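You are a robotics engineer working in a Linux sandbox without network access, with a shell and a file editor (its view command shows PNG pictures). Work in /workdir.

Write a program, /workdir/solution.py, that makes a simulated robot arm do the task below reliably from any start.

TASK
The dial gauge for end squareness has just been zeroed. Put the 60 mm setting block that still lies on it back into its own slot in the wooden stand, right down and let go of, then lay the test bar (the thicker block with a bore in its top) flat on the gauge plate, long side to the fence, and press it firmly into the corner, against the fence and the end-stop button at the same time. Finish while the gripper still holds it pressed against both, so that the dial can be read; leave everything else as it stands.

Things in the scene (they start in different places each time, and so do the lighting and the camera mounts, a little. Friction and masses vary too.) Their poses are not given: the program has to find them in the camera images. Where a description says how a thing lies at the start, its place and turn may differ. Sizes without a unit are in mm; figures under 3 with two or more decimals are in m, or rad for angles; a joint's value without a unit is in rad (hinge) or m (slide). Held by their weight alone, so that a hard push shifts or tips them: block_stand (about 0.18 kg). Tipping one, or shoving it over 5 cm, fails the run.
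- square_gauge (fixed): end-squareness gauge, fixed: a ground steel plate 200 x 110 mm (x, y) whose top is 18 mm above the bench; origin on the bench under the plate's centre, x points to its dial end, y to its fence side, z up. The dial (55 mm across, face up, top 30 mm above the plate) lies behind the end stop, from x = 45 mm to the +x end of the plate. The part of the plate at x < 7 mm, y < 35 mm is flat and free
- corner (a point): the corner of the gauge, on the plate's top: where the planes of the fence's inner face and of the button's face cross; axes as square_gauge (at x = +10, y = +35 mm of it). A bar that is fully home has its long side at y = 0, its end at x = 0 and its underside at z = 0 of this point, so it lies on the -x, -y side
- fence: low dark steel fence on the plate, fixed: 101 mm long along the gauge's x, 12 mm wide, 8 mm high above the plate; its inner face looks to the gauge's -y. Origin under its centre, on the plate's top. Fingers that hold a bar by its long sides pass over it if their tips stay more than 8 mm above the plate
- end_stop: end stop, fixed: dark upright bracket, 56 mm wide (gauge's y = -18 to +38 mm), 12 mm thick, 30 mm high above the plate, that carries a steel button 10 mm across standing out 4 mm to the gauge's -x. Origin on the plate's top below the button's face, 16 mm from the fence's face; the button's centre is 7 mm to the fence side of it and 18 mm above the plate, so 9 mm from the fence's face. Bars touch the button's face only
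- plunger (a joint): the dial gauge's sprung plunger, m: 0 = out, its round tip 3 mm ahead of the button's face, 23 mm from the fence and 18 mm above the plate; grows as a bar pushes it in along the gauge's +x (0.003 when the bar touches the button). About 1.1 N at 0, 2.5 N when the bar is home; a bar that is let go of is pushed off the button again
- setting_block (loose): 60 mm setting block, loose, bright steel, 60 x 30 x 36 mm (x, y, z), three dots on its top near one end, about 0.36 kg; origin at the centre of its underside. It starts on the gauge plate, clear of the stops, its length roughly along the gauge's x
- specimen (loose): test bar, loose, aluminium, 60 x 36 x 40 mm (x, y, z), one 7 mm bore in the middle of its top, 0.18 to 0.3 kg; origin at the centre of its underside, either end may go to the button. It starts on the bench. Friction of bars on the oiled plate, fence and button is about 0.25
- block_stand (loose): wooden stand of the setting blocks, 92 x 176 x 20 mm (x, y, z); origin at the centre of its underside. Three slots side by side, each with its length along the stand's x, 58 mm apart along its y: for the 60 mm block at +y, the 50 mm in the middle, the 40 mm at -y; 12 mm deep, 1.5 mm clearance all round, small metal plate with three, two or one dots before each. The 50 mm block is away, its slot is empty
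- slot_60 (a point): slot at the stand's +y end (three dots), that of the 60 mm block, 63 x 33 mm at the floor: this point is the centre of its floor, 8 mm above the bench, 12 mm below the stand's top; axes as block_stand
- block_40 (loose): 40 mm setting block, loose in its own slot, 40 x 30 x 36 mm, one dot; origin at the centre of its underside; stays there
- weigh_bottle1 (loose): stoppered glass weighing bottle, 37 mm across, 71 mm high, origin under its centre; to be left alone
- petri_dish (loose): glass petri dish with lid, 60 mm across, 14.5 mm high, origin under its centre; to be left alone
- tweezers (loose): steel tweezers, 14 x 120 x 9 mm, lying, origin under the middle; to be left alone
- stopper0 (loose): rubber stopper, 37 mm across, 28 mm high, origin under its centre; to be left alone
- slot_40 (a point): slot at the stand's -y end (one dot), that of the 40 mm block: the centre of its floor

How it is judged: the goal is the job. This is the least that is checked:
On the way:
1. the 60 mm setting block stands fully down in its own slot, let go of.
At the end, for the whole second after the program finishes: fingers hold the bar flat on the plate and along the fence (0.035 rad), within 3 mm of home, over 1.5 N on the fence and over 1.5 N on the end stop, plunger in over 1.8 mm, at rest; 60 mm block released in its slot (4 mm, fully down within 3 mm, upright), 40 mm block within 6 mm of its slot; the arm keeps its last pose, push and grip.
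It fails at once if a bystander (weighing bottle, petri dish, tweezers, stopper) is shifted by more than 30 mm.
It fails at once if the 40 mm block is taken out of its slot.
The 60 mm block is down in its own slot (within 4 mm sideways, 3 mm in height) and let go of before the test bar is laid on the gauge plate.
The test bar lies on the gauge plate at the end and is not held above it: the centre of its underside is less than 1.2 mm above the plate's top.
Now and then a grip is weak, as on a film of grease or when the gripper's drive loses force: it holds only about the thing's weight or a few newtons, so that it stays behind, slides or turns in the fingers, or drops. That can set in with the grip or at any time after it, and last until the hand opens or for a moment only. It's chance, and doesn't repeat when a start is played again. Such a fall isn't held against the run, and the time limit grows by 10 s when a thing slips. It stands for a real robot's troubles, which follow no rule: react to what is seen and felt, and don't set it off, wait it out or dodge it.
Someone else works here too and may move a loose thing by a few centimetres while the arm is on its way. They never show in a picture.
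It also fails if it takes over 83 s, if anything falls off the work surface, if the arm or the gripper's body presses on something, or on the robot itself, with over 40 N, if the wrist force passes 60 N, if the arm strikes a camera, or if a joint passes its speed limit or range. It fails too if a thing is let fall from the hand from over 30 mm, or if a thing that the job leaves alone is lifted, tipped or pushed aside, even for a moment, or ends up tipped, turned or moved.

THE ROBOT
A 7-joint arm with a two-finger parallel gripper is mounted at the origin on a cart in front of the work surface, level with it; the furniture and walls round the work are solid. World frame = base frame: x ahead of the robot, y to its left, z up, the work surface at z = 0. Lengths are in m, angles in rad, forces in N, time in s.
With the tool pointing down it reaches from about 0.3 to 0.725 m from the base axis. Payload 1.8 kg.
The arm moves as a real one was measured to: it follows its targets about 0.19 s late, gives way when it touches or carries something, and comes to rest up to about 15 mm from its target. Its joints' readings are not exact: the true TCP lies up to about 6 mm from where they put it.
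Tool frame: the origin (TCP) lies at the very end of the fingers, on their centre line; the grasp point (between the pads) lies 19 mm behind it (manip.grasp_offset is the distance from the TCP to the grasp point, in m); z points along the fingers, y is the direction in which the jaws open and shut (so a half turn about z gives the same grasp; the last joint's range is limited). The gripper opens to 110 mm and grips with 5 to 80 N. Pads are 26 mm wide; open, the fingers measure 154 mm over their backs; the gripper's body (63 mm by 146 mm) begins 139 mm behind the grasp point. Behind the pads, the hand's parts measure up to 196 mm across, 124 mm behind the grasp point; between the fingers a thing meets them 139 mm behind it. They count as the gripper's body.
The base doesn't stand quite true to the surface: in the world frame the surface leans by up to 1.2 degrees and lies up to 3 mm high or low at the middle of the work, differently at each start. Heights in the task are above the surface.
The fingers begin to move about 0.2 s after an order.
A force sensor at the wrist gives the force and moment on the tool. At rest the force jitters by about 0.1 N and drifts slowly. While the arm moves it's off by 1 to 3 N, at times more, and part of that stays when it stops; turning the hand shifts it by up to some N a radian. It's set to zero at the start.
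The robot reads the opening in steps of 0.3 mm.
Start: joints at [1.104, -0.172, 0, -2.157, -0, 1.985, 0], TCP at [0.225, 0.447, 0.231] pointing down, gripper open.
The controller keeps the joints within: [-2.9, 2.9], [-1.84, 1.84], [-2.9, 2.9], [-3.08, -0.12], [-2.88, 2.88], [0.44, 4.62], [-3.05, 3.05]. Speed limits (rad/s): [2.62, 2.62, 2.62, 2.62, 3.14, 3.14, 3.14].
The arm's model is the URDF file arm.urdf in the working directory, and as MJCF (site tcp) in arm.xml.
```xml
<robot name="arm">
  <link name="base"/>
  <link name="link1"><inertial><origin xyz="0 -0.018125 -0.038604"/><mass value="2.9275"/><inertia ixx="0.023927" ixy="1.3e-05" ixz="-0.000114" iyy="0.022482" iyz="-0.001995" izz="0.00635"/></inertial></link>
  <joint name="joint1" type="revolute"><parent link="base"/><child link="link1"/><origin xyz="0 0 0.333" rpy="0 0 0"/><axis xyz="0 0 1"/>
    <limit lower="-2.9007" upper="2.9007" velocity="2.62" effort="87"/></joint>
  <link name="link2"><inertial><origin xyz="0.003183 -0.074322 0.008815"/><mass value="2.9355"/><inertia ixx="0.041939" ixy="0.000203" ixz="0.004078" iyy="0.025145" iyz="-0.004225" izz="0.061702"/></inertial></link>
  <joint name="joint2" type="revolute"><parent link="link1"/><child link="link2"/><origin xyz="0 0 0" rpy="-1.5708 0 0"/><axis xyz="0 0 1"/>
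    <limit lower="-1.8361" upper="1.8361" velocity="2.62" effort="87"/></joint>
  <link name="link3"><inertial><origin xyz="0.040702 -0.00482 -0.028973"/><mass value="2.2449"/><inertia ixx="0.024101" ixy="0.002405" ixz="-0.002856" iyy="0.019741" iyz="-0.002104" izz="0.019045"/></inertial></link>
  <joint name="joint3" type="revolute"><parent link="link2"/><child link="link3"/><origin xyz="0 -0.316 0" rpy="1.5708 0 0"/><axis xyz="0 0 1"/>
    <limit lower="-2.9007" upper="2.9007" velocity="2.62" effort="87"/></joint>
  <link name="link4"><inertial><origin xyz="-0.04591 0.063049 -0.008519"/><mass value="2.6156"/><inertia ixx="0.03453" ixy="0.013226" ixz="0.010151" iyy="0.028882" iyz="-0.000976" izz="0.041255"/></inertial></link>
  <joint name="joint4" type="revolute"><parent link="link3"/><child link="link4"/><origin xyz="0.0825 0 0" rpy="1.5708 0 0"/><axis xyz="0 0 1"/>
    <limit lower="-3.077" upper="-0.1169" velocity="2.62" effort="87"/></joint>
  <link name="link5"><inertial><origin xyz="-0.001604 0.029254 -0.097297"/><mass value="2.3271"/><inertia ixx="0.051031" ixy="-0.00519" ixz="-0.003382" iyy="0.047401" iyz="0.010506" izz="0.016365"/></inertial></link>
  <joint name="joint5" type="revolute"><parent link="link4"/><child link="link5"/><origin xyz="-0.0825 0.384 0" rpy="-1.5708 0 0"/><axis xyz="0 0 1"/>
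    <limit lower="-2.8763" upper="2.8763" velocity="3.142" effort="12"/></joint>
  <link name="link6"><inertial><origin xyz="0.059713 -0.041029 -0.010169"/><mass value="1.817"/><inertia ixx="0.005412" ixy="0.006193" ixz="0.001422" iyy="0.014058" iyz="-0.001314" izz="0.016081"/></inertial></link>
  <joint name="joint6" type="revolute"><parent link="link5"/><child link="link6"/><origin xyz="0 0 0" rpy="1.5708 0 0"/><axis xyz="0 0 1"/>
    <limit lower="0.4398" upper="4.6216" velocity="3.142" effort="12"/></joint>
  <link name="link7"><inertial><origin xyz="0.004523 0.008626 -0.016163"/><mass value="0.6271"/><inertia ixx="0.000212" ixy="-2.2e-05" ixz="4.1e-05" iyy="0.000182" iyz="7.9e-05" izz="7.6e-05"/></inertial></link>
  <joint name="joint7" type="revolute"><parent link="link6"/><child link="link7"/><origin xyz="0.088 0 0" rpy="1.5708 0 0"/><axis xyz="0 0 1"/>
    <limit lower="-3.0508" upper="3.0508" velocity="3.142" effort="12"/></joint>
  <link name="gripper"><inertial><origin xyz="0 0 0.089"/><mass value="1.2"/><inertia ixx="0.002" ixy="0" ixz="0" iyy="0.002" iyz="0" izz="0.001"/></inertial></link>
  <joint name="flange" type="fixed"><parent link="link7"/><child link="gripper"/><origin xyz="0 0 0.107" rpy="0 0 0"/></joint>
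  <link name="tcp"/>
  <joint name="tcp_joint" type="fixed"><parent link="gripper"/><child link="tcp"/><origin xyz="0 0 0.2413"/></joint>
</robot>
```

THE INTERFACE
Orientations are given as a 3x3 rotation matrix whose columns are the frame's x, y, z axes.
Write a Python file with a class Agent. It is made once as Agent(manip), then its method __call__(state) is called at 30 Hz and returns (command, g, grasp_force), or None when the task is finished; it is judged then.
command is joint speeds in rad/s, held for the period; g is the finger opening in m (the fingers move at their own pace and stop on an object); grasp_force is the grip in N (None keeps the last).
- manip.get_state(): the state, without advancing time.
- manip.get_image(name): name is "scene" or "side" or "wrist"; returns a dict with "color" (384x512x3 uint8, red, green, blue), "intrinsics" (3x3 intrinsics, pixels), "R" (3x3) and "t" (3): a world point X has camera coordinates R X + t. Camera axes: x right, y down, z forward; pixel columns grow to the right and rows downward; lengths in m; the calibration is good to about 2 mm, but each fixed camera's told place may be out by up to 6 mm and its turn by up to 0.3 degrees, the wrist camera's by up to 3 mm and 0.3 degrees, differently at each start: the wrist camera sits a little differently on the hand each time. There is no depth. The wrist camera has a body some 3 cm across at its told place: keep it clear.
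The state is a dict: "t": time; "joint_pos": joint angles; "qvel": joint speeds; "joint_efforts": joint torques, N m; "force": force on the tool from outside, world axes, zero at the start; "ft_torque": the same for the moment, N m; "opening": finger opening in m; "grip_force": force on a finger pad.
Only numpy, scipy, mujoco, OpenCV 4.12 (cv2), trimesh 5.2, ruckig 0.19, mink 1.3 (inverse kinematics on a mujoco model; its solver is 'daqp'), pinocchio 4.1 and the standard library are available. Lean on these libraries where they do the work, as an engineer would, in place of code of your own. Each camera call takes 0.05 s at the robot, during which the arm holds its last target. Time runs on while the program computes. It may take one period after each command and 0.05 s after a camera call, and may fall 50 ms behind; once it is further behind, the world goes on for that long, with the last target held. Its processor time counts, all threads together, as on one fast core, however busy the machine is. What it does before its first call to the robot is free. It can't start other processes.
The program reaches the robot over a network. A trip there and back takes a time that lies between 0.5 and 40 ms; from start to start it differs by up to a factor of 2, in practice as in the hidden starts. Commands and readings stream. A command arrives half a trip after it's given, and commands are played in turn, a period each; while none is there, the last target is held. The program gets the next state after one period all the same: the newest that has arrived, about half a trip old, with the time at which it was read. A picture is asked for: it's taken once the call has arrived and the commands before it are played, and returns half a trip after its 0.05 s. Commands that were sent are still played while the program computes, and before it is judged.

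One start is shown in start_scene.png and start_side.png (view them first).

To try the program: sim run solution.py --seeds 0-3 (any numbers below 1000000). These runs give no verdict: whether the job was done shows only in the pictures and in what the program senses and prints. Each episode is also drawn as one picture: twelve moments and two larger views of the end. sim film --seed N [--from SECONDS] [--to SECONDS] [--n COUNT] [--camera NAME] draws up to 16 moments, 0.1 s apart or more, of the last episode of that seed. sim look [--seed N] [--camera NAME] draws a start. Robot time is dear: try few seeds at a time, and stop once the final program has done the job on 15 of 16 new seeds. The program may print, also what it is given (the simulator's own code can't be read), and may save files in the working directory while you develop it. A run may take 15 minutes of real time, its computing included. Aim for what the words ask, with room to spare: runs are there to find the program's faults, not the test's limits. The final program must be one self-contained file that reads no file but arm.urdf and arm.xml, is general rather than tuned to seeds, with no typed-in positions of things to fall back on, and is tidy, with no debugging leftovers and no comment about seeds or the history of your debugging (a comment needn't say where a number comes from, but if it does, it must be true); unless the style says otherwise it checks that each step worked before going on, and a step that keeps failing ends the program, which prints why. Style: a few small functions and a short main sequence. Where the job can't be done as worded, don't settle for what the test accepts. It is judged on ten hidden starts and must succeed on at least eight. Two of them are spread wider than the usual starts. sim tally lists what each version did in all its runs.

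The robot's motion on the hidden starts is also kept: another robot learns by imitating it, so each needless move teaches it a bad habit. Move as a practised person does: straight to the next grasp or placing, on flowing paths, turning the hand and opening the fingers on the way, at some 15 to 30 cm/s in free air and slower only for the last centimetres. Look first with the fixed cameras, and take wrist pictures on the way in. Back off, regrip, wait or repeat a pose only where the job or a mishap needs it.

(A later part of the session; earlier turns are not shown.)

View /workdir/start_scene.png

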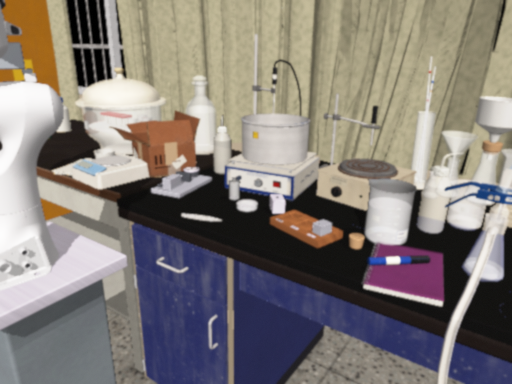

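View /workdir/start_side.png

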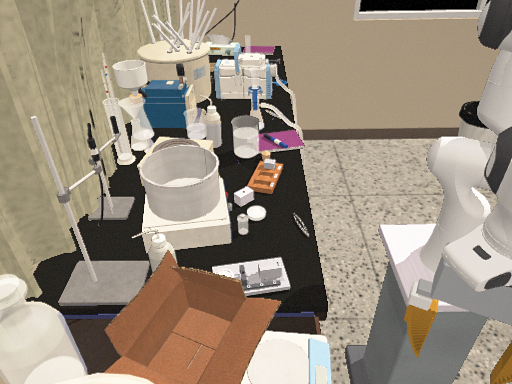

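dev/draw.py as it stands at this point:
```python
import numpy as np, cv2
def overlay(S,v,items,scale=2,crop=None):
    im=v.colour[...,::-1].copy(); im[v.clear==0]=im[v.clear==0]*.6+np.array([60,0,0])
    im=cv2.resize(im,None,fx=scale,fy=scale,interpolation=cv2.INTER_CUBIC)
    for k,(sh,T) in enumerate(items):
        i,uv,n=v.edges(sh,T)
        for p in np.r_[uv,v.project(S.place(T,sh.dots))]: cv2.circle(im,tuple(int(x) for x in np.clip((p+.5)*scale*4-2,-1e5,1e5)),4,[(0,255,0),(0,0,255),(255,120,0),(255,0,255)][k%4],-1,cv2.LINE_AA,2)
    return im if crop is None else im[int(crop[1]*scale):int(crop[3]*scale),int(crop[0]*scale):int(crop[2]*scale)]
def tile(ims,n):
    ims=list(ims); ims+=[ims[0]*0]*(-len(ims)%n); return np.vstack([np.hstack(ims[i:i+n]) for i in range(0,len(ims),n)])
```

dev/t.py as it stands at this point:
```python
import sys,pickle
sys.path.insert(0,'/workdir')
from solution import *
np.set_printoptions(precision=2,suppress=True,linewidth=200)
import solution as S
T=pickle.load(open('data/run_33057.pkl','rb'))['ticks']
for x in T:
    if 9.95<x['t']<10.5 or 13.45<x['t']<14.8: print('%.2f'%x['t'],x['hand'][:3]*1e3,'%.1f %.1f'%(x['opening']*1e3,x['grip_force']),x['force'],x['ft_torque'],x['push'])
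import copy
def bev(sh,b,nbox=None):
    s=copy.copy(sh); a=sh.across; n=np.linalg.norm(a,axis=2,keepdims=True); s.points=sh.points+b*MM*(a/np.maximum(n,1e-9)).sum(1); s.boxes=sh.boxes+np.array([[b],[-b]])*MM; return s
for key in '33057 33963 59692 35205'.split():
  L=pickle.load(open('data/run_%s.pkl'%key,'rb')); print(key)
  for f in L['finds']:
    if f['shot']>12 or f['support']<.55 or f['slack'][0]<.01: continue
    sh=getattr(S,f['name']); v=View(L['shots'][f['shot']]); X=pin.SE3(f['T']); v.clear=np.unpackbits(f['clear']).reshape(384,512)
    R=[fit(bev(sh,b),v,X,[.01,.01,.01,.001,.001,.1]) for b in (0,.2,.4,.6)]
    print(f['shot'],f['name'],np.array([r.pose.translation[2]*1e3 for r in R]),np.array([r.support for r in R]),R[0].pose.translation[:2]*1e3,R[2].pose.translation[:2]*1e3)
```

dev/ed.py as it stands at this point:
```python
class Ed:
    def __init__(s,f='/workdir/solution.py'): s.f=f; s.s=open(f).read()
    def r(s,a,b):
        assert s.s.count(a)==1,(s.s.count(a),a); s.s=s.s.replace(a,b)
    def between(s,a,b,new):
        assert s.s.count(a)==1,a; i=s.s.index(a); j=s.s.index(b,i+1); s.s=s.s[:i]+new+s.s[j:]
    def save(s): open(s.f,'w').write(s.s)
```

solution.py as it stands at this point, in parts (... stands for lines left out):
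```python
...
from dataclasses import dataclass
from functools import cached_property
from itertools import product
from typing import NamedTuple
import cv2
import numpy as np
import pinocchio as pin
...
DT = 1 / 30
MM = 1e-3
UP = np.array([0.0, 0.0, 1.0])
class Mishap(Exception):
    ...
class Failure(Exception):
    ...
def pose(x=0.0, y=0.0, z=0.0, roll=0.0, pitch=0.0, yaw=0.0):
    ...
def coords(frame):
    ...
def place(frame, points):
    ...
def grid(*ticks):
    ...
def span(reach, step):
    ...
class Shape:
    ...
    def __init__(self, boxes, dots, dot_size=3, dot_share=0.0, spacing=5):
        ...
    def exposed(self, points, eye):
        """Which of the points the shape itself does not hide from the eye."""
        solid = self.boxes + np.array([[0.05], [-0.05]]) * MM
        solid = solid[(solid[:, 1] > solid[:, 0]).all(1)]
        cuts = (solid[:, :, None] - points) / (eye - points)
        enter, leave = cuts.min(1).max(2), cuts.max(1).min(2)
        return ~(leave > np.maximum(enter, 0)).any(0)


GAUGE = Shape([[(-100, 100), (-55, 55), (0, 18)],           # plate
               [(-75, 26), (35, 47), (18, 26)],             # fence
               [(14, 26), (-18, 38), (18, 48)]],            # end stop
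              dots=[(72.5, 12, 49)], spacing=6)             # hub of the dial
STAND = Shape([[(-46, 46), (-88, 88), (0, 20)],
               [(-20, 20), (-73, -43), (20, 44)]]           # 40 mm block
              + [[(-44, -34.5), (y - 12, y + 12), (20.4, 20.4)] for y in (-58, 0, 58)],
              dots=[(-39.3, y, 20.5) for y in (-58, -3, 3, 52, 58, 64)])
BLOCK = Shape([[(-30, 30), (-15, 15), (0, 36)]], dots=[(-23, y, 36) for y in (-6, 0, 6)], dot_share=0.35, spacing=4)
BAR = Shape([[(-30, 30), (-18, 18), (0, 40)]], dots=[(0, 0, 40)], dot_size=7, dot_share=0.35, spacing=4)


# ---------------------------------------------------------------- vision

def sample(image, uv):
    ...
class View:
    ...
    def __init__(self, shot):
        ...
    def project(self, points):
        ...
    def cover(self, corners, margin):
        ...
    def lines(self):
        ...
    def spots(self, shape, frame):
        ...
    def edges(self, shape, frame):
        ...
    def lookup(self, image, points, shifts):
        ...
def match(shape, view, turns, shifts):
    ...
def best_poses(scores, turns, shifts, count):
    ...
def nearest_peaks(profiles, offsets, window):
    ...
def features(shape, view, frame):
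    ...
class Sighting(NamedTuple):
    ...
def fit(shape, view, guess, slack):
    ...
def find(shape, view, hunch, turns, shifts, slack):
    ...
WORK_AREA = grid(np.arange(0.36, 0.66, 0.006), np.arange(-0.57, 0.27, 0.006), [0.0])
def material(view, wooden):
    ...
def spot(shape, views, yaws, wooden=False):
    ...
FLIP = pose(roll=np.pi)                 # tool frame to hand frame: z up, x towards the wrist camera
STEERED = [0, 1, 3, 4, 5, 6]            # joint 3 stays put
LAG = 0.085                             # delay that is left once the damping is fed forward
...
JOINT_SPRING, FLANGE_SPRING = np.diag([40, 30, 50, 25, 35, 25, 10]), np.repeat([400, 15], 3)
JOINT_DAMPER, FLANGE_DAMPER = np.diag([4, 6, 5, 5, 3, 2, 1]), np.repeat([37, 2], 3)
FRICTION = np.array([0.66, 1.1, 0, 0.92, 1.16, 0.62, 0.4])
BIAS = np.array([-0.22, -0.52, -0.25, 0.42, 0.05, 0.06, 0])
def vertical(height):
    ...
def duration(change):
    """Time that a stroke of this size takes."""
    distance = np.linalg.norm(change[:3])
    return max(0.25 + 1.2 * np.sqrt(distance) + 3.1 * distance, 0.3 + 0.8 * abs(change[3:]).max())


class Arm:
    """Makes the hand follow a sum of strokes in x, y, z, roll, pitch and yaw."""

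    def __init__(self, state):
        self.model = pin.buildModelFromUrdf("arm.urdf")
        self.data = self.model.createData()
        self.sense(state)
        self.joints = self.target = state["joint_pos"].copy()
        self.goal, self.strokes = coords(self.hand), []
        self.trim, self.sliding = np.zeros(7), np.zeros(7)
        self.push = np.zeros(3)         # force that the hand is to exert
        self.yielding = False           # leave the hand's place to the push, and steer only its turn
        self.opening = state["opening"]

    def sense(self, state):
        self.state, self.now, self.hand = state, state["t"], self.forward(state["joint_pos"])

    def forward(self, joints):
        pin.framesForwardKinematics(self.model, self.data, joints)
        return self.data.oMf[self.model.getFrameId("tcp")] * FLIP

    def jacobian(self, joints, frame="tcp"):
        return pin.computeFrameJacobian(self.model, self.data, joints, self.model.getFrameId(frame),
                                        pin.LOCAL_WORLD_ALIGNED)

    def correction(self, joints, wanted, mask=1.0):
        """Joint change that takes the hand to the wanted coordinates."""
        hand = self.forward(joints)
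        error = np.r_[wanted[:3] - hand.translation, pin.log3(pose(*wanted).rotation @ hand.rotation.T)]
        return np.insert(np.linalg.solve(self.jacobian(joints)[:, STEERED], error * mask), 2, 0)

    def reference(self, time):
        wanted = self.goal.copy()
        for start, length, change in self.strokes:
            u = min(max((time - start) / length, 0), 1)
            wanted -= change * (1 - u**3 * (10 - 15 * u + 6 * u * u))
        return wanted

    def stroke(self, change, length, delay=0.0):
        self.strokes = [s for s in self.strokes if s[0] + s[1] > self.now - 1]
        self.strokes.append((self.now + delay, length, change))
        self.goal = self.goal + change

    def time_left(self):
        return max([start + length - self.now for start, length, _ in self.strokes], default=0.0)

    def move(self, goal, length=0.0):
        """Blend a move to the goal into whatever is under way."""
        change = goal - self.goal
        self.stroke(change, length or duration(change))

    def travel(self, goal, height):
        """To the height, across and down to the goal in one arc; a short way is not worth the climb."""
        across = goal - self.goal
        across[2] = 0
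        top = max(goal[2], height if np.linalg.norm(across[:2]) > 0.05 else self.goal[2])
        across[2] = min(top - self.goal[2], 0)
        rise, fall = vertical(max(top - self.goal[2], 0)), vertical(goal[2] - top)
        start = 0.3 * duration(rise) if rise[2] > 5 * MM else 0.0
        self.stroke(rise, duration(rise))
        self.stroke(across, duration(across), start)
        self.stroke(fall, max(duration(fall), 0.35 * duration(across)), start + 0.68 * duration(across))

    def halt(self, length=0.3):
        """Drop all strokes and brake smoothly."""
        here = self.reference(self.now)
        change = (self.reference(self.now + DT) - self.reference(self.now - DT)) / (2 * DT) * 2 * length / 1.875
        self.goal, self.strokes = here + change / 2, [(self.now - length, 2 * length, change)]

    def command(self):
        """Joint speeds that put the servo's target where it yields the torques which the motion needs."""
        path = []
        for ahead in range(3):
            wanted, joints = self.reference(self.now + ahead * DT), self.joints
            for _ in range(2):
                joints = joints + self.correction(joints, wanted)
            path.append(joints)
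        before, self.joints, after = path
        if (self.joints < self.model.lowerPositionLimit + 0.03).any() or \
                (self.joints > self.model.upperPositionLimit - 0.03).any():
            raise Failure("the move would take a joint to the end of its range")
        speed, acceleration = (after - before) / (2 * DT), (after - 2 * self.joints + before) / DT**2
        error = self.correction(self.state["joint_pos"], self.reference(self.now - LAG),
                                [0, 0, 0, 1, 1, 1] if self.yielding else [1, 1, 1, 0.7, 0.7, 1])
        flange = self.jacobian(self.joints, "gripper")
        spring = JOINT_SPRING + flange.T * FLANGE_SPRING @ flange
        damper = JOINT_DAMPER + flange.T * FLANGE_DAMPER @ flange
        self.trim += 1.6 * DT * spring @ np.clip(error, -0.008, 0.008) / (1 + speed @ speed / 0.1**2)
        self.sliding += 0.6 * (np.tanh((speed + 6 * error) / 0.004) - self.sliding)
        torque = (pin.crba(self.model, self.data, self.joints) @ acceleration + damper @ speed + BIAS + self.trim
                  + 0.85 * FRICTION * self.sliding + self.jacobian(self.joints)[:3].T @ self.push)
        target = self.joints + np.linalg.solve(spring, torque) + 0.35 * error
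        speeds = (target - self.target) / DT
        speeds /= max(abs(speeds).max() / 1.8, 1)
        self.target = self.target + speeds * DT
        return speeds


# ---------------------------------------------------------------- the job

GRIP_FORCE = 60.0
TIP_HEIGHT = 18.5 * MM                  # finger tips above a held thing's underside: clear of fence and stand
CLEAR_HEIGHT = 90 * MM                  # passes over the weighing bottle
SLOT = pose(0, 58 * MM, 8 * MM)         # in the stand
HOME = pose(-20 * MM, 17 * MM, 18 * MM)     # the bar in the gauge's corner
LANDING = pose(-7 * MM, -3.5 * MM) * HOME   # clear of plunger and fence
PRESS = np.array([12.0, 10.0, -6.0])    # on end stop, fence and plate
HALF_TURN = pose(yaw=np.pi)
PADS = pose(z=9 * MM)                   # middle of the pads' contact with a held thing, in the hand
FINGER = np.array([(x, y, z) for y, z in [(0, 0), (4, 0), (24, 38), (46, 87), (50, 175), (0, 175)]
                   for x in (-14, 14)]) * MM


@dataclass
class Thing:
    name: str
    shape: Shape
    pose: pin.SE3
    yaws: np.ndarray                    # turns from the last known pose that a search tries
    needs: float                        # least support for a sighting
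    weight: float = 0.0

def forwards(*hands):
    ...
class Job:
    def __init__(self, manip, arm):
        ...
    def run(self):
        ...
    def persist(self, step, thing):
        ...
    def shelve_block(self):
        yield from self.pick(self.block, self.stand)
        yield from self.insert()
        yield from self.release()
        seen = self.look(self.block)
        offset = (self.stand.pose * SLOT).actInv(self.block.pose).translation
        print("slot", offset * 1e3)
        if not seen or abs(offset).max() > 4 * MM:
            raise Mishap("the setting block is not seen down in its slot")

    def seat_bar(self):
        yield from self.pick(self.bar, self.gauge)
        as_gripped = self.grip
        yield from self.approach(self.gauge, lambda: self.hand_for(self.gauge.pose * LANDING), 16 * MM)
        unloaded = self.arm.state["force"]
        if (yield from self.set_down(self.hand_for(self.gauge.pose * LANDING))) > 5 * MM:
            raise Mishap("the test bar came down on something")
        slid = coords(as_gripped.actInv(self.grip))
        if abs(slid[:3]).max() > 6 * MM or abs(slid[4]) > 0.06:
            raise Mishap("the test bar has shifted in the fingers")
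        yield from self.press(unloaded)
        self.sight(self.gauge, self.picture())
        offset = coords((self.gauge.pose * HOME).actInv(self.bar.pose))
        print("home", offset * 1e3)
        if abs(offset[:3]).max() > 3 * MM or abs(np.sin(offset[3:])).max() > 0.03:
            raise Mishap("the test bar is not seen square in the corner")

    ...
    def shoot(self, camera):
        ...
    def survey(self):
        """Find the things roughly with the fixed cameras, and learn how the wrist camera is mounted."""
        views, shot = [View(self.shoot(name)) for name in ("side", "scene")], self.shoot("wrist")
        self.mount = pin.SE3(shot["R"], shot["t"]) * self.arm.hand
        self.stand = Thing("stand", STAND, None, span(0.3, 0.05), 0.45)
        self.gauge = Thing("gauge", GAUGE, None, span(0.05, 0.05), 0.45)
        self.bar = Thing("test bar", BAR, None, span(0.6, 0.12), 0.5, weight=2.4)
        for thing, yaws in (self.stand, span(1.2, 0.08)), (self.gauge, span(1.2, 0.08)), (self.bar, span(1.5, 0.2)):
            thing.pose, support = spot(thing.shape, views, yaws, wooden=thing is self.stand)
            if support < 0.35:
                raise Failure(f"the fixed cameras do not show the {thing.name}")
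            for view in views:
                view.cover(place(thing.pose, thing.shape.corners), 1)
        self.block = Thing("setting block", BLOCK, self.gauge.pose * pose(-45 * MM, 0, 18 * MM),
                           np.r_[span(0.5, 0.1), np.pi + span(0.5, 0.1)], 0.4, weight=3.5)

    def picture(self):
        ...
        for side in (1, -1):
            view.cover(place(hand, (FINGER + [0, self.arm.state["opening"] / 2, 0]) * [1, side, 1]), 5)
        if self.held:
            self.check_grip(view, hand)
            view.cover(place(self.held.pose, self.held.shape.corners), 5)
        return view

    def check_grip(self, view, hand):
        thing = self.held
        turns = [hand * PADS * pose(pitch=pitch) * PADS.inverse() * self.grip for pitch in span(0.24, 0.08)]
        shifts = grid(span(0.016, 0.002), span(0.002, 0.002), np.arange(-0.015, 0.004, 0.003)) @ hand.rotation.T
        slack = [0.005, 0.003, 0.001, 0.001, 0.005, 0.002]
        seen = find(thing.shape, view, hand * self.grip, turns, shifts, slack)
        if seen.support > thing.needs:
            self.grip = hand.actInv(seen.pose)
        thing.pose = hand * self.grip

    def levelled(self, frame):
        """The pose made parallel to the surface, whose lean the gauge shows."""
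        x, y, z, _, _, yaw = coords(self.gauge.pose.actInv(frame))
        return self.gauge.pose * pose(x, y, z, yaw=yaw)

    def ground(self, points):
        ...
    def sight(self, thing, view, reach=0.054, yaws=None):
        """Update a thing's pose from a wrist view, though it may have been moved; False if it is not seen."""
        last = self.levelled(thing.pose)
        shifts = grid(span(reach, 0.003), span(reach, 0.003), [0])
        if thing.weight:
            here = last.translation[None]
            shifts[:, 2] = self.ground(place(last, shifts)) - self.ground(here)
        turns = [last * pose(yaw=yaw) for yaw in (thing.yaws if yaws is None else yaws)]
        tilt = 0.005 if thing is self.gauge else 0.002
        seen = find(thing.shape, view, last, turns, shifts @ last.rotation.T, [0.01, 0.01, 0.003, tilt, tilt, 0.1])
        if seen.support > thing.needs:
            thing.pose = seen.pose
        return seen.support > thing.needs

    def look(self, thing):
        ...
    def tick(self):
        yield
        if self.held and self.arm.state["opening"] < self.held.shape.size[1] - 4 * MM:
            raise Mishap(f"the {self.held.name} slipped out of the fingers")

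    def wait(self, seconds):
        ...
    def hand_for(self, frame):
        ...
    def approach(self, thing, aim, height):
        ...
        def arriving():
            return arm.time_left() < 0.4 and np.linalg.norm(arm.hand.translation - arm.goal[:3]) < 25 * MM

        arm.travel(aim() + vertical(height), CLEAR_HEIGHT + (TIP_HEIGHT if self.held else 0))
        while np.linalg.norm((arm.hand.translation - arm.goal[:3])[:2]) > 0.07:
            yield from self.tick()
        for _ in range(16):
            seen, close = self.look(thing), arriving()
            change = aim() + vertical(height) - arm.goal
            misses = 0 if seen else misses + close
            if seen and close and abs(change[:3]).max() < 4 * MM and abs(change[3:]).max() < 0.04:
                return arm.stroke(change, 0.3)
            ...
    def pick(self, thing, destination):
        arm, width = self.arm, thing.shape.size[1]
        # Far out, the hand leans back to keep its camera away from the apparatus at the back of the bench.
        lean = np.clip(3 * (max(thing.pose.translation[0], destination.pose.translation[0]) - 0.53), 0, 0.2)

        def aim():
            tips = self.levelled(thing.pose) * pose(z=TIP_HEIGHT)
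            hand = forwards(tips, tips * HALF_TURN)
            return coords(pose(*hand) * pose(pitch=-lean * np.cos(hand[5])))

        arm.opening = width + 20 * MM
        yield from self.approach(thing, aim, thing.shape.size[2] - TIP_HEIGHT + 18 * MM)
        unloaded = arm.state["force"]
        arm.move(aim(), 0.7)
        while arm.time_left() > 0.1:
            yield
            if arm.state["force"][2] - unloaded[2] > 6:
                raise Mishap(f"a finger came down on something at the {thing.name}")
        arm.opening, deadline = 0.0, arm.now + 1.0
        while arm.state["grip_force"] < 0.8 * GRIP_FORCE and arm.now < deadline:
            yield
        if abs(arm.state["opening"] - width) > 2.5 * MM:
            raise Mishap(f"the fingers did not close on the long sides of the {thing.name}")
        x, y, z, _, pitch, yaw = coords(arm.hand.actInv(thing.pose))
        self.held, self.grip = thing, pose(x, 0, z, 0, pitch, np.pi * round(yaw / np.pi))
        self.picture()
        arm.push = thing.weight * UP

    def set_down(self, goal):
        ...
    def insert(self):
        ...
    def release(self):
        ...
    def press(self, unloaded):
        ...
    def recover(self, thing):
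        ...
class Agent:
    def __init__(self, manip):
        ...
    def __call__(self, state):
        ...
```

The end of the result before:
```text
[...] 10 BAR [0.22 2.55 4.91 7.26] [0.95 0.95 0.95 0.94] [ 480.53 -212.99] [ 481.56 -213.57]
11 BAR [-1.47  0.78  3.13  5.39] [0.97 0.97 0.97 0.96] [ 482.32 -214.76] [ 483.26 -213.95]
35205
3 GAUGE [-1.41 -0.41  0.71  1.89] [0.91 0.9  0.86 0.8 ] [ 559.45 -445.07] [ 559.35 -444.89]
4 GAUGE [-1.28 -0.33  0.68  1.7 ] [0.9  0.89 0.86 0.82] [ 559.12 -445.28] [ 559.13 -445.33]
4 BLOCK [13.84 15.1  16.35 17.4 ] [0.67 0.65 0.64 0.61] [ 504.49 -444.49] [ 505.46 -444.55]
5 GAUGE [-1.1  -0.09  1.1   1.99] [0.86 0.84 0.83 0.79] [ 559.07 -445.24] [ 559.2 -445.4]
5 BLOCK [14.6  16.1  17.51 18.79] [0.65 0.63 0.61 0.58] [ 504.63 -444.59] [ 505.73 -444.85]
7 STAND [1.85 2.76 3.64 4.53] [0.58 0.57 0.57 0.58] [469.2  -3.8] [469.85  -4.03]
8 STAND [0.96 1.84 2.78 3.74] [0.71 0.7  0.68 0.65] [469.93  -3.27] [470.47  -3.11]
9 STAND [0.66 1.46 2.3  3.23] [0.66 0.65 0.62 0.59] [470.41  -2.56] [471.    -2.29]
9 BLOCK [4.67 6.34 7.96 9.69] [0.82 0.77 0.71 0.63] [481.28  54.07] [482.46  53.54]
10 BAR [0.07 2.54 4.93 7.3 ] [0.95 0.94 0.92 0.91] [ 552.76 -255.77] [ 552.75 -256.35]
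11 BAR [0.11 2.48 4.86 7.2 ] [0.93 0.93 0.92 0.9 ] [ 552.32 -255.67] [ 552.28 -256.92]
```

```bash
cd /workdir; cat > dev/t.py <<'E'
import sys,pickle,copy
sys.path.insert(0,'/workdir')
from solution import *
np.set_printoptions(precision=2,suppress=True,linewidth=200)
import solution as S
from scipy.optimize import least_squares
from draw import *
def spotf(v,sh,X,uv):
    g=np.stack(np.meshgrid(*[np.arange(-3,3.01,.1)]*2),-1); s=cv2.remap(v.spots(sh,X),(uv+g).astype(np.float32),None,cv2.INTER_CUBIC); return uv+g.reshape(-1,2)[s.argmax()],s.max()
ims=[]
for key in '33057 33963 59692 35205'.split():
  L=pickle.load(open('data/run_%s.pkl'%key,'rb')); print(key)
  for f in L['finds']:
    if f['shot']>10 or f['support']<.55 or f['name'] not in('BLOCK','STAND'): continue
    sh=getattr(S,f['name']); v=View(L['shots'][f['shot']]); X=pin.SE3(f['T']); v.clear=np.unpackbits(f['clear']).reshape(384,512)
    nd=copy.copy(sh); nd.dots=np.array([[5.,0,0]])
    Y=fit(nd,v,X,[.01,.01,.01,.001,.001,.1]); Y=fit(nd,v,Y.pose,[.01,.01,.01,.001,.001,.1]).pose; o=[]
    for d in sh.dots:
        uv,c=spotf(v,sh,Y,v.project(place(Y,d)))
        if c>5: o.append(least_squares(lambda x:v.project(place(Y,np.r_[x*MM,d[2]]))-uv,d[:2]/MM).x)
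    print(f['shot'],f['name'],'h' if f['slack'][0]<.01 else ' ',coords(X.actInv(Y))[[0,1,2,5]]*1e3,*o)
    if f['name']=='BLOCK' and L['shots'][f['shot']]['held'] is None and f['shot']>8 and len(ims)<4: ims.append(overlay(S,v,[(sh,X)],5,(170,150,270,310)))
cv2.imwrite('pics/t.png',tile(ims,4))
E
python3 dev/t.py
```

View /workdir/pics/t.png

```text
33057
4 BLOCK   [-0.   -0.09  0.71  2.83] [-22.63  -5.88] [-22.63   0.05] [-22.55   6.25]
5 BLOCK   [ 0.42 -0.23  3.48 -0.37] [-21.8   -6.05] [-21.73  -0.06] [-21.94   5.94]
6 BLOCK h [ 0.24 -0.08  1.1  -9.41] [-22.37  -6.18] [-22.56  -0.12] [-22.68   6.05]
7 BLOCK h [ 0.31 -0.25  1.45 -1.78] [-22.31  -5.83] [-22.43   0.16] [-22.43   6.28]
7 STAND   [ 0.18  0.41  0.7  -0.63] [-38.94 -58.08] [-38.87  -3.35] [-38.87   2.65] [-38.8   51.37] [-38.71  57.36] [-38.62  63.36]
8 BLOCK h [ 0.25 -0.2   1.34  2.25] [-22.37  -5.89] [-22.43   0.16] [-22.37   6.21]
8 STAND   [-0.06 -0.01  0.01  0.35] [-38.95 -57.81] [-38.86  -2.91] [-38.69   3.02]
9 BLOCK h [ 0.22 -0.2   1.22  3.3 ] [-22.37  -5.84] [-22.43   0.22] [-22.37   6.27]
9 STAND   [-0.05  0.01  0.08  0.23] [-38.73 -57.73]
10 STAND   [-0.01  0.    0.03 -0.14] [-39.02 -57.91]
10 BLOCK   [ 0.04 -0.06  0.68 -0.44] [-22.56  -6.07] [-22.62  -0.01] [-22.62   5.99]
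33963
4 BLOCK   [ 0.   -0.49  0.67 16.02] [-22.36  -5.12] [-22.45   1.09] [-22.21   6.95]
5 BLOCK   [ 0.14 -0.19  1.1   3.13] [-22.42  -5.84] [-22.35   0.23] [-22.5    6.29]
6 BLOCK h [ 0.28 -0.37  1.41 -1.12] [-22.44  -5.72] [-22.5   0.4] [-22.5    6.39]
7 BLOCK h [  0.97   0.13   2.76 -14.83] [-22.37  -6.64] [-22.55  -0.75] [-22.62   5.3 ]
7 STAND   [-0.   -0.    0.14  0.01]
8 BLOCK h [ 0.34 -0.56  1.47  7.48] [-22.49  -5.37] [-22.5    0.56] [-22.43   6.68]
8 STAND   [-0.05  0.01  0.08 -0.12] [-38.72 -57.81]
9 STAND   [ 0.02 -0.02 -0.07 -0.86] [-38.81 -57.83] [-39.86  51.88] [-39.86  57.95] [-39.86  63.95]
9 BLOCK   [  0.59  -0.57   2.63 -24.03] [-21.92  -6.45] [-22.37  -0.35] [-22.62   5.65]
10 STAND   [-0.    0.02 -0.11 -0.93] [-38.74 -57.95] [-40.07  51.69] [-40.07  57.89] [-40.07  63.76]
10 BLOCK   [  0.42  -0.37   2.23 -16.66] [-22.18  -6.46] [-22.31  -0.29] [-22.43   5.65]
59692
3 BLOCK   [ 0.28 -0.8  -5.23 -4.94] [-24.37  -6.78] [-24.25  -0.58] [-24.15   5.69]
4 BLOCK   [ -1.62   0.54 -13.83 -17.7 ] [-25.27  -7.73] [-25.31  -1.26] [-25.35   5.21]
5 BLOCK h [ 0.74 -0.79  3.23  7.55] [-22.3   -4.92] [-22.3    1.02] [-22.24   7.19]
6 BLOCK h [  0.39  -0.14   1.67 -12.37] [-22.37  -5.88] [-22.5    0.05] [-22.56   6.28]
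6 STAND   [ 0.15  0.78  1.13 -0.27] [-39.03 -58.23] [-38.85  -3.31] [-38.85   2.69] [-38.85  51.5 ] [-38.76  57.42] [-38.76  63.5 ]
7 BLOCK h [ 0.54 -0.4   2.24 -7.87] [-22.25  -6.  ] [-22.31  -0.06] [-22.38   6.05]
7 STAND   [-0.06 -0.02 -0.06  0.18] [-39.04 -57.9 ] [-38.87  -2.98] [-38.87   3.1 ]
8 BLOCK h [  0.51  -0.39   1.98 -10.63] [-22.38  -5.83] [-22.31   0.05] [-22.38   6.11]
8 STAND   [-0.02  0.01  0.03 -0.01] [-39.22 -57.92]
9 STAND   [-0.01 -0.05 -0.11 -0.43] [-39.09 -58.05] [-39.03  53.35]
9 BLOCK   [ 0.1  -0.18  0.65  3.63] [-22.94  -5.94] [-22.5    0.39] [-22.5    6.39]
35205
4 BLOCK   [ 0.15 -0.57  1.21 19.66] [-22.35  -4.46] [-22.26   0.96] [-22.34   7.02]
5 BLOCK   [ 0.23 -0.36  1.36  7.41] [-22.26  -5.57] [-22.34   0.49] [-22.42   6.63]
6 BLOCK h [ 0.21 -0.2   1.2   0.56] [-22.5   -5.95] [-22.43   0.16] [-22.43   6.1 ]
7 BLOCK h [ 0.22 -0.15  1.28 -1.6 ] [-22.43  -6.01] [-22.43   0.05] [-22.43   6.04]
7 STAND   [ 0.01 -0.01  0.07  0.06]
8 BLOCK h [ 0.22 -0.14  1.28 -2.56] [-22.43  -6.07] [-22.43   0.05] [-22.43   6.04]
8 STAND   [-0.05  0.02  0.07 -0.43] [-38.62 -57.96]
9 STAND   [ 0.01  0.02  0.03 -0.66] [-38.66 -57.94]
9 BLOCK   [-0.08 -0.03  0.62 -0.97] [-22.3   -6.25] [-22.37  -0.07] [-22.37   5.92]
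```

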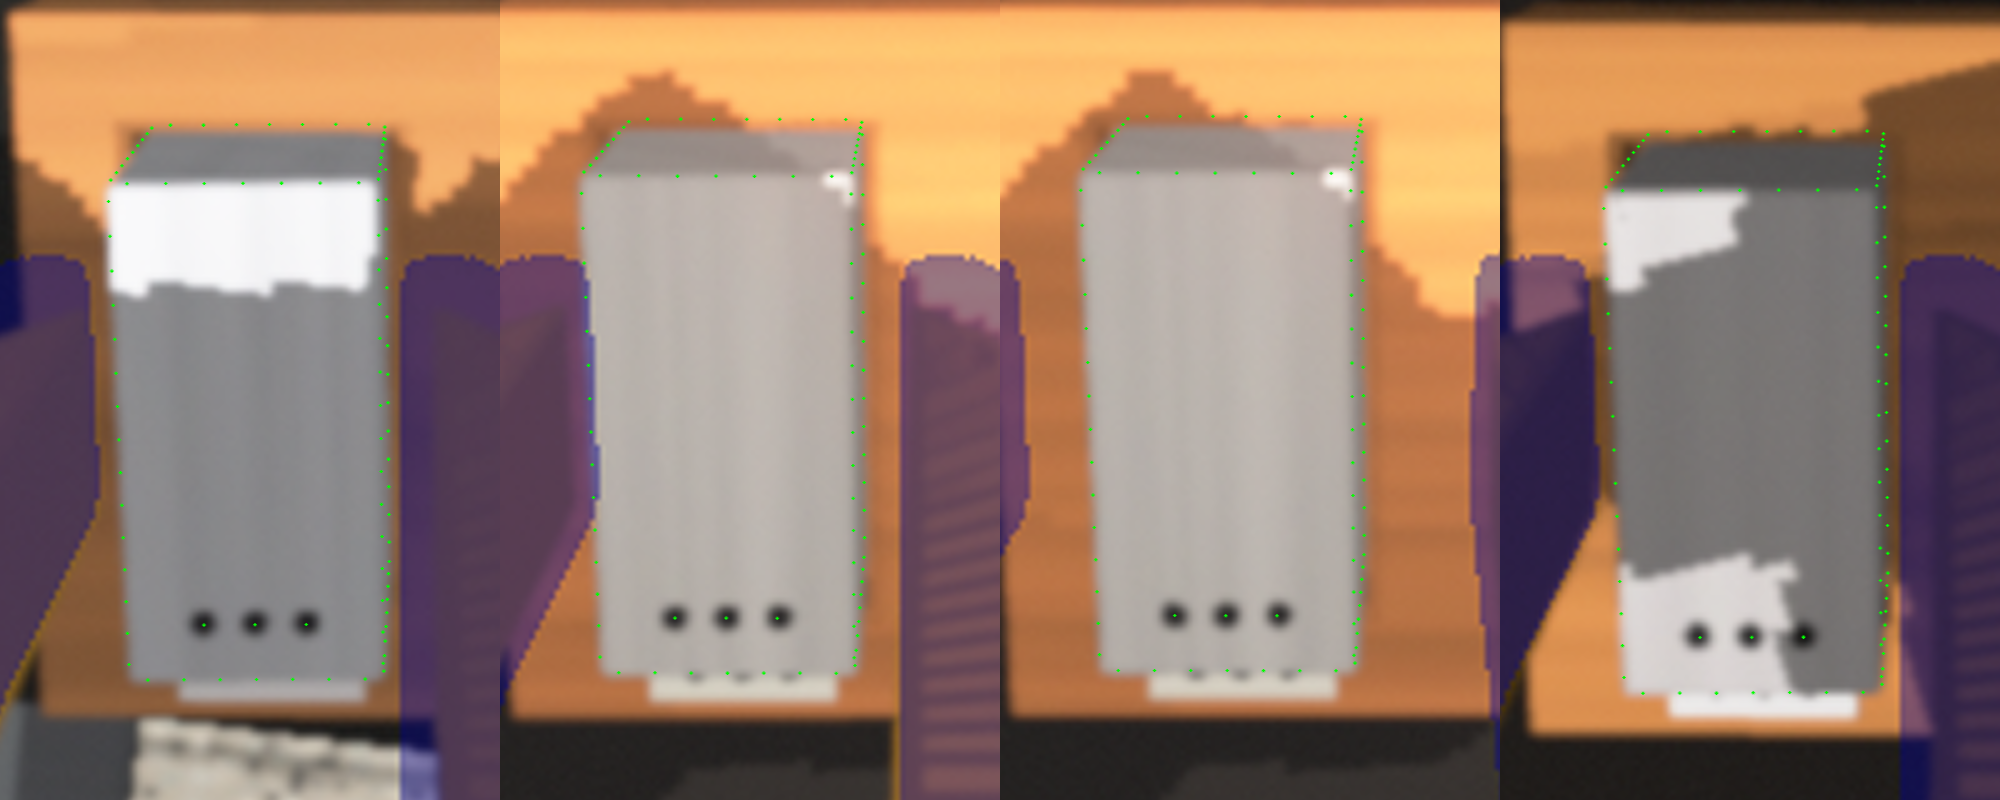

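```bash
cd /workdir; cat > dev/t.py <<'E'
from ed import Ed
e=Ed()
e.r("dots=[(-23, y, 36)","dots=[(-22.4, y, 36)"); e.r("(-39.3, y, 20.5)","(-38.8, y, 20.5)"); e.r("(-44, -34.5)","(-43.7, -34.2)")
e.r("PADS = pose(z=9 * MM)                   # middle of the pads' contact with a held thing, in the hand\n","")
e.r("CLEAR_HEIGHT = 90 * MM ","CLEAR_HEIGHT = 88 * MM ")
e.between("    def check_grip(","    def levelled",'''    def check_grip(self, view, hand):
        """Follow the held thing if it has slid in the fingers."""
        thing, expected = self.held, hand * self.grip
        shifts = grid(span(0.016, 0.002), span(0.002, 0.002), np.arange(-0.016, 0.005, 0.002)) @ hand.rotation.T
        seen = find(thing.shape, view, expected, [expected], shifts, [0.005, 0.003, 0.001, 0.001, 0.002, 0.002])
        thing.support = seen.support
        if seen.support > thing.needs:
            self.grip = hand.actInv(seen.pose)
        thing.pose = hand * self.grip

''')
e.r("    weight: float = 0.0\n","    weight: float = 0.0                 # of the things that get carried\n    support: float = 0.0                # in the last picture\n")
e.r("        if seen.support > thing.needs:\n            thing.pose = seen.pose","        thing.support = seen.support\n        if seen.support > thing.needs:\n            thing.pose = seen.pose")
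e.r("np.pi + span(0.5, 0.1)], 0.4,","np.pi + span(0.5, 0.1)], 0.5,")
e.r("span(0.6, 0.12), 0.5,","span(0.6, 0.12), 0.55,")
e.r("if not seen or abs(offset).max() > 4 * MM:","if not seen or max(np.hypot(*offset[:2]), offset[2]) > 3 * MM:")
e.r("if abs(offset[:3]).max() > 3 * MM or abs(np.sin(offset[3:])).max() > 0.03:","askew = max(*abs(offset[:2]), offset[2]) > 3 * MM or abs(np.sin(offset[3:])).max() > 0.03\n        if askew or self.bar.support < self.bar.needs:")
e.r("self.held.shape.size[1] - 4 * MM","self.held.shape.size[1] - 8 * MM")
e.r('''if abs(arm.state["opening"] - width) > 2.5 * MM:''','''if abs(arm.state["opening"] + PAD_GIVE - width) > 3 * MM:''')
e.r("TIP_HEIGHT = 18.5","PAD_GIVE = 2.3 * MM                     # the opening reads this much less than a gripped thing's width\nTIP_HEIGHT = 18.5")
e.r('''        arm.opening = width + 20 * MM
        yield from self.approach(thing, aim, thing.shape.size[2] - TIP_HEIGHT + 18 * MM)
''','''        if np.linalg.norm(aim()[:3] - arm.hand.translation) > 12 * MM:
            yield from self.approach(thing, aim, thing.shape.size[2] - TIP_HEIGHT + 18 * MM)
''')
e.r('''            change = aim() + vertical(height) - arm.goal
''','''            change = aim() + vertical(height) - arm.goal
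            if seen and not self.held:
                arm.opening = thing.shape.size[1] + 20 * MM
''')
e.save()
E
python3 dev/t.py; cat > dev/stress.py <<'E'
import sys,pickle,time
sys.path.insert(0,'/workdir')
from solution import *
import solution as S
from draw import *
np.set_printoptions(precision=2,suppress=True,linewidth=200)
rng=np.random.default_rng(0); st={}; ims=[]
class M:
    def __init__(s,L): s.L=L
    def get_image(s,n): return [x for x in s.L['shots'] if x['name']==n][0]
    def get_state(s): return s.L['ticks'][0]
for key in sys.argv[1:]:
    L=pickle.load(open('data/run_%s.pkl'%key,'rb')); J=Job(M(L),Arm(L['ticks'][0])); J.survey()
    th=dict(GAUGE=J.gauge,STAND=J.stand,BLOCK=J.block,BAR=J.bar); first={k:v.pose for k,v in th.items()}
    F=[f for f in L['finds'] if f['slack'][0]>=.01]
    lim=min([f['shot'] for f in L['finds'] if f['name']=='BAR' and f['slack'][0]<.01]+[99])
    F=[f for f in F if f['shot']<lim]
    g=[f for f in F if f['name']=='GAUGE'][:3]; G=pin.SE3(max(g,key=lambda f:f['support'])['T']); St=pin.SE3([f for f in F if f['name']=='STAND'][1]['T'])
    print(key,'survey err gauge',coords(G.actInv(first['GAUGE']))*1e3,'stand',coords(St.actInv(first['STAND']))*1e3)
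    for f in F:
        if f['support']<.52: continue
        t=th[f['name']]; X=G if t is J.gauge else pin.SE3(f['T']); v=View(L['shots'][f['shot']]); v.clear=np.unpackbits(f['clear']).reshape(384,512)
        for k in range(6):
            J.gauge.pose=G; J.stand.pose=St; a=rng.uniform(0,7); r=rng.uniform(.004,.02 if t in (J.gauge,) else .045)
            P=X*pose(r*np.cos(a),r*np.sin(a),rng.normal()*(.001 if t is J.block else .003),yaw=rng.uniform(-1,1)*(.06 if t is J.gauge else .25))
            if t.weight: P=P*pose(z=(J.ground(P.translation[None])-J.ground(X.translation[None]))[0])
            t.pose=P; t0=time.process_time(); ok=J.sight(t,v); dt=time.process_time()-t0
            d=coords(X.actInv(t.pose)); good=np.hypot(*d[:2])<.003 and abs(np.sin(d[5]))<.06
            st.setdefault(f['name'],[]).append((ok and good,ok and not good,not ok,dt*1e3))
            if not (ok and good): print('  ',f['shot'],f['name'],'WRONG' if ok else 'miss',d*1e3,'%.2f vs %.2f'%(t.support,f['support']),coords(X.actInv(P))[[0,1,2,5]]*1e3); ims.append(overlay(S,v,[(t.shape,t.pose)],1,(60,0,460,320)))
for k,v in st.items(): print(k,len(v),'good/wrong/miss/ms',np.mean(v,0))
if ims: cv2.imwrite('pics/t.png',tile(ims[:20],5))
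E
OMP_NUM_THREADS=1 python3 dev/stress.py 33057 33963 59692 35205
```

```text
33057 survey err gauge [-2.13  5.6  -6.81 -4.52 -5.93 -0.45] stand [  3.37  12.81  -4.88  -7.86  -3.22 -14.78]
   4 BLOCK WRONG [  1.12  -2.41   5.01   0.08   0.01 -90.44] 0.63 vs 0.76 [-11.56   3.7    1.74  40.17]
   4 BLOCK WRONG [  1.05  -2.43   4.83   0.01   0.01 -91.98] 0.63 vs 0.76 [-15.68  27.38   1.58 221.06]
   10 STAND miss [  21.43   11.87    8.39    0.      0.   -161.39] 0.42 vs 0.61 [  21.43   11.87    8.39 -161.39]
33963 survey err gauge [  1.98  -7.96  -1.69   0.57 -19.45  10.54] stand [  0.06  -0.61  -3.7   11.79 -23.04 -12.15]
59692 survey err gauge [ 5.81 15.67 -3.22 -5.13  0.96 14.23] stand [ 7.83 26.86  0.29 -3.53  0.4  -4.17]
   4 BLOCK miss [  13.28  -21.22   -0.43    0.      0.   -138.67] 0.31 vs 0.68 [  13.28  -21.22   -0.43 -138.67]
35205 survey err gauge [ 2.48 -5.05  1.44  1.9   3.06 10.02] stand [ -0.77   2.98  -1.1    5.49   5.95 -11.02]
   4 BLOCK miss [31.41 15.1   0.46 -0.   -0.   90.41] 0.32 vs 0.66 [31.41 15.1   0.46 90.41]
   4 BLOCK miss [ -13.79   35.94   -1.18    0.      0.   -189.7 ] 0.22 vs 0.66 [ -13.79   35.94   -1.18 -189.7 ]
   4 BLOCK miss [ 24.37  11.39  -0.23   0.     0.   -35.8 ] 0.32 vs 0.66 [ 24.37  11.39  -0.23 -35.8 ]
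GAUGE 66 good/wrong/miss/ms [ 1.    0.    0.   23.47]
BLOCK 168 good/wrong/miss/ms [ 0.96  0.01  0.02 26.69]
STAND 228 good/wrong/miss/ms [ 1.    0.    0.   30.94]
BAR 36 good/wrong/miss/ms [ 1.    0.    0.   18.95]
```

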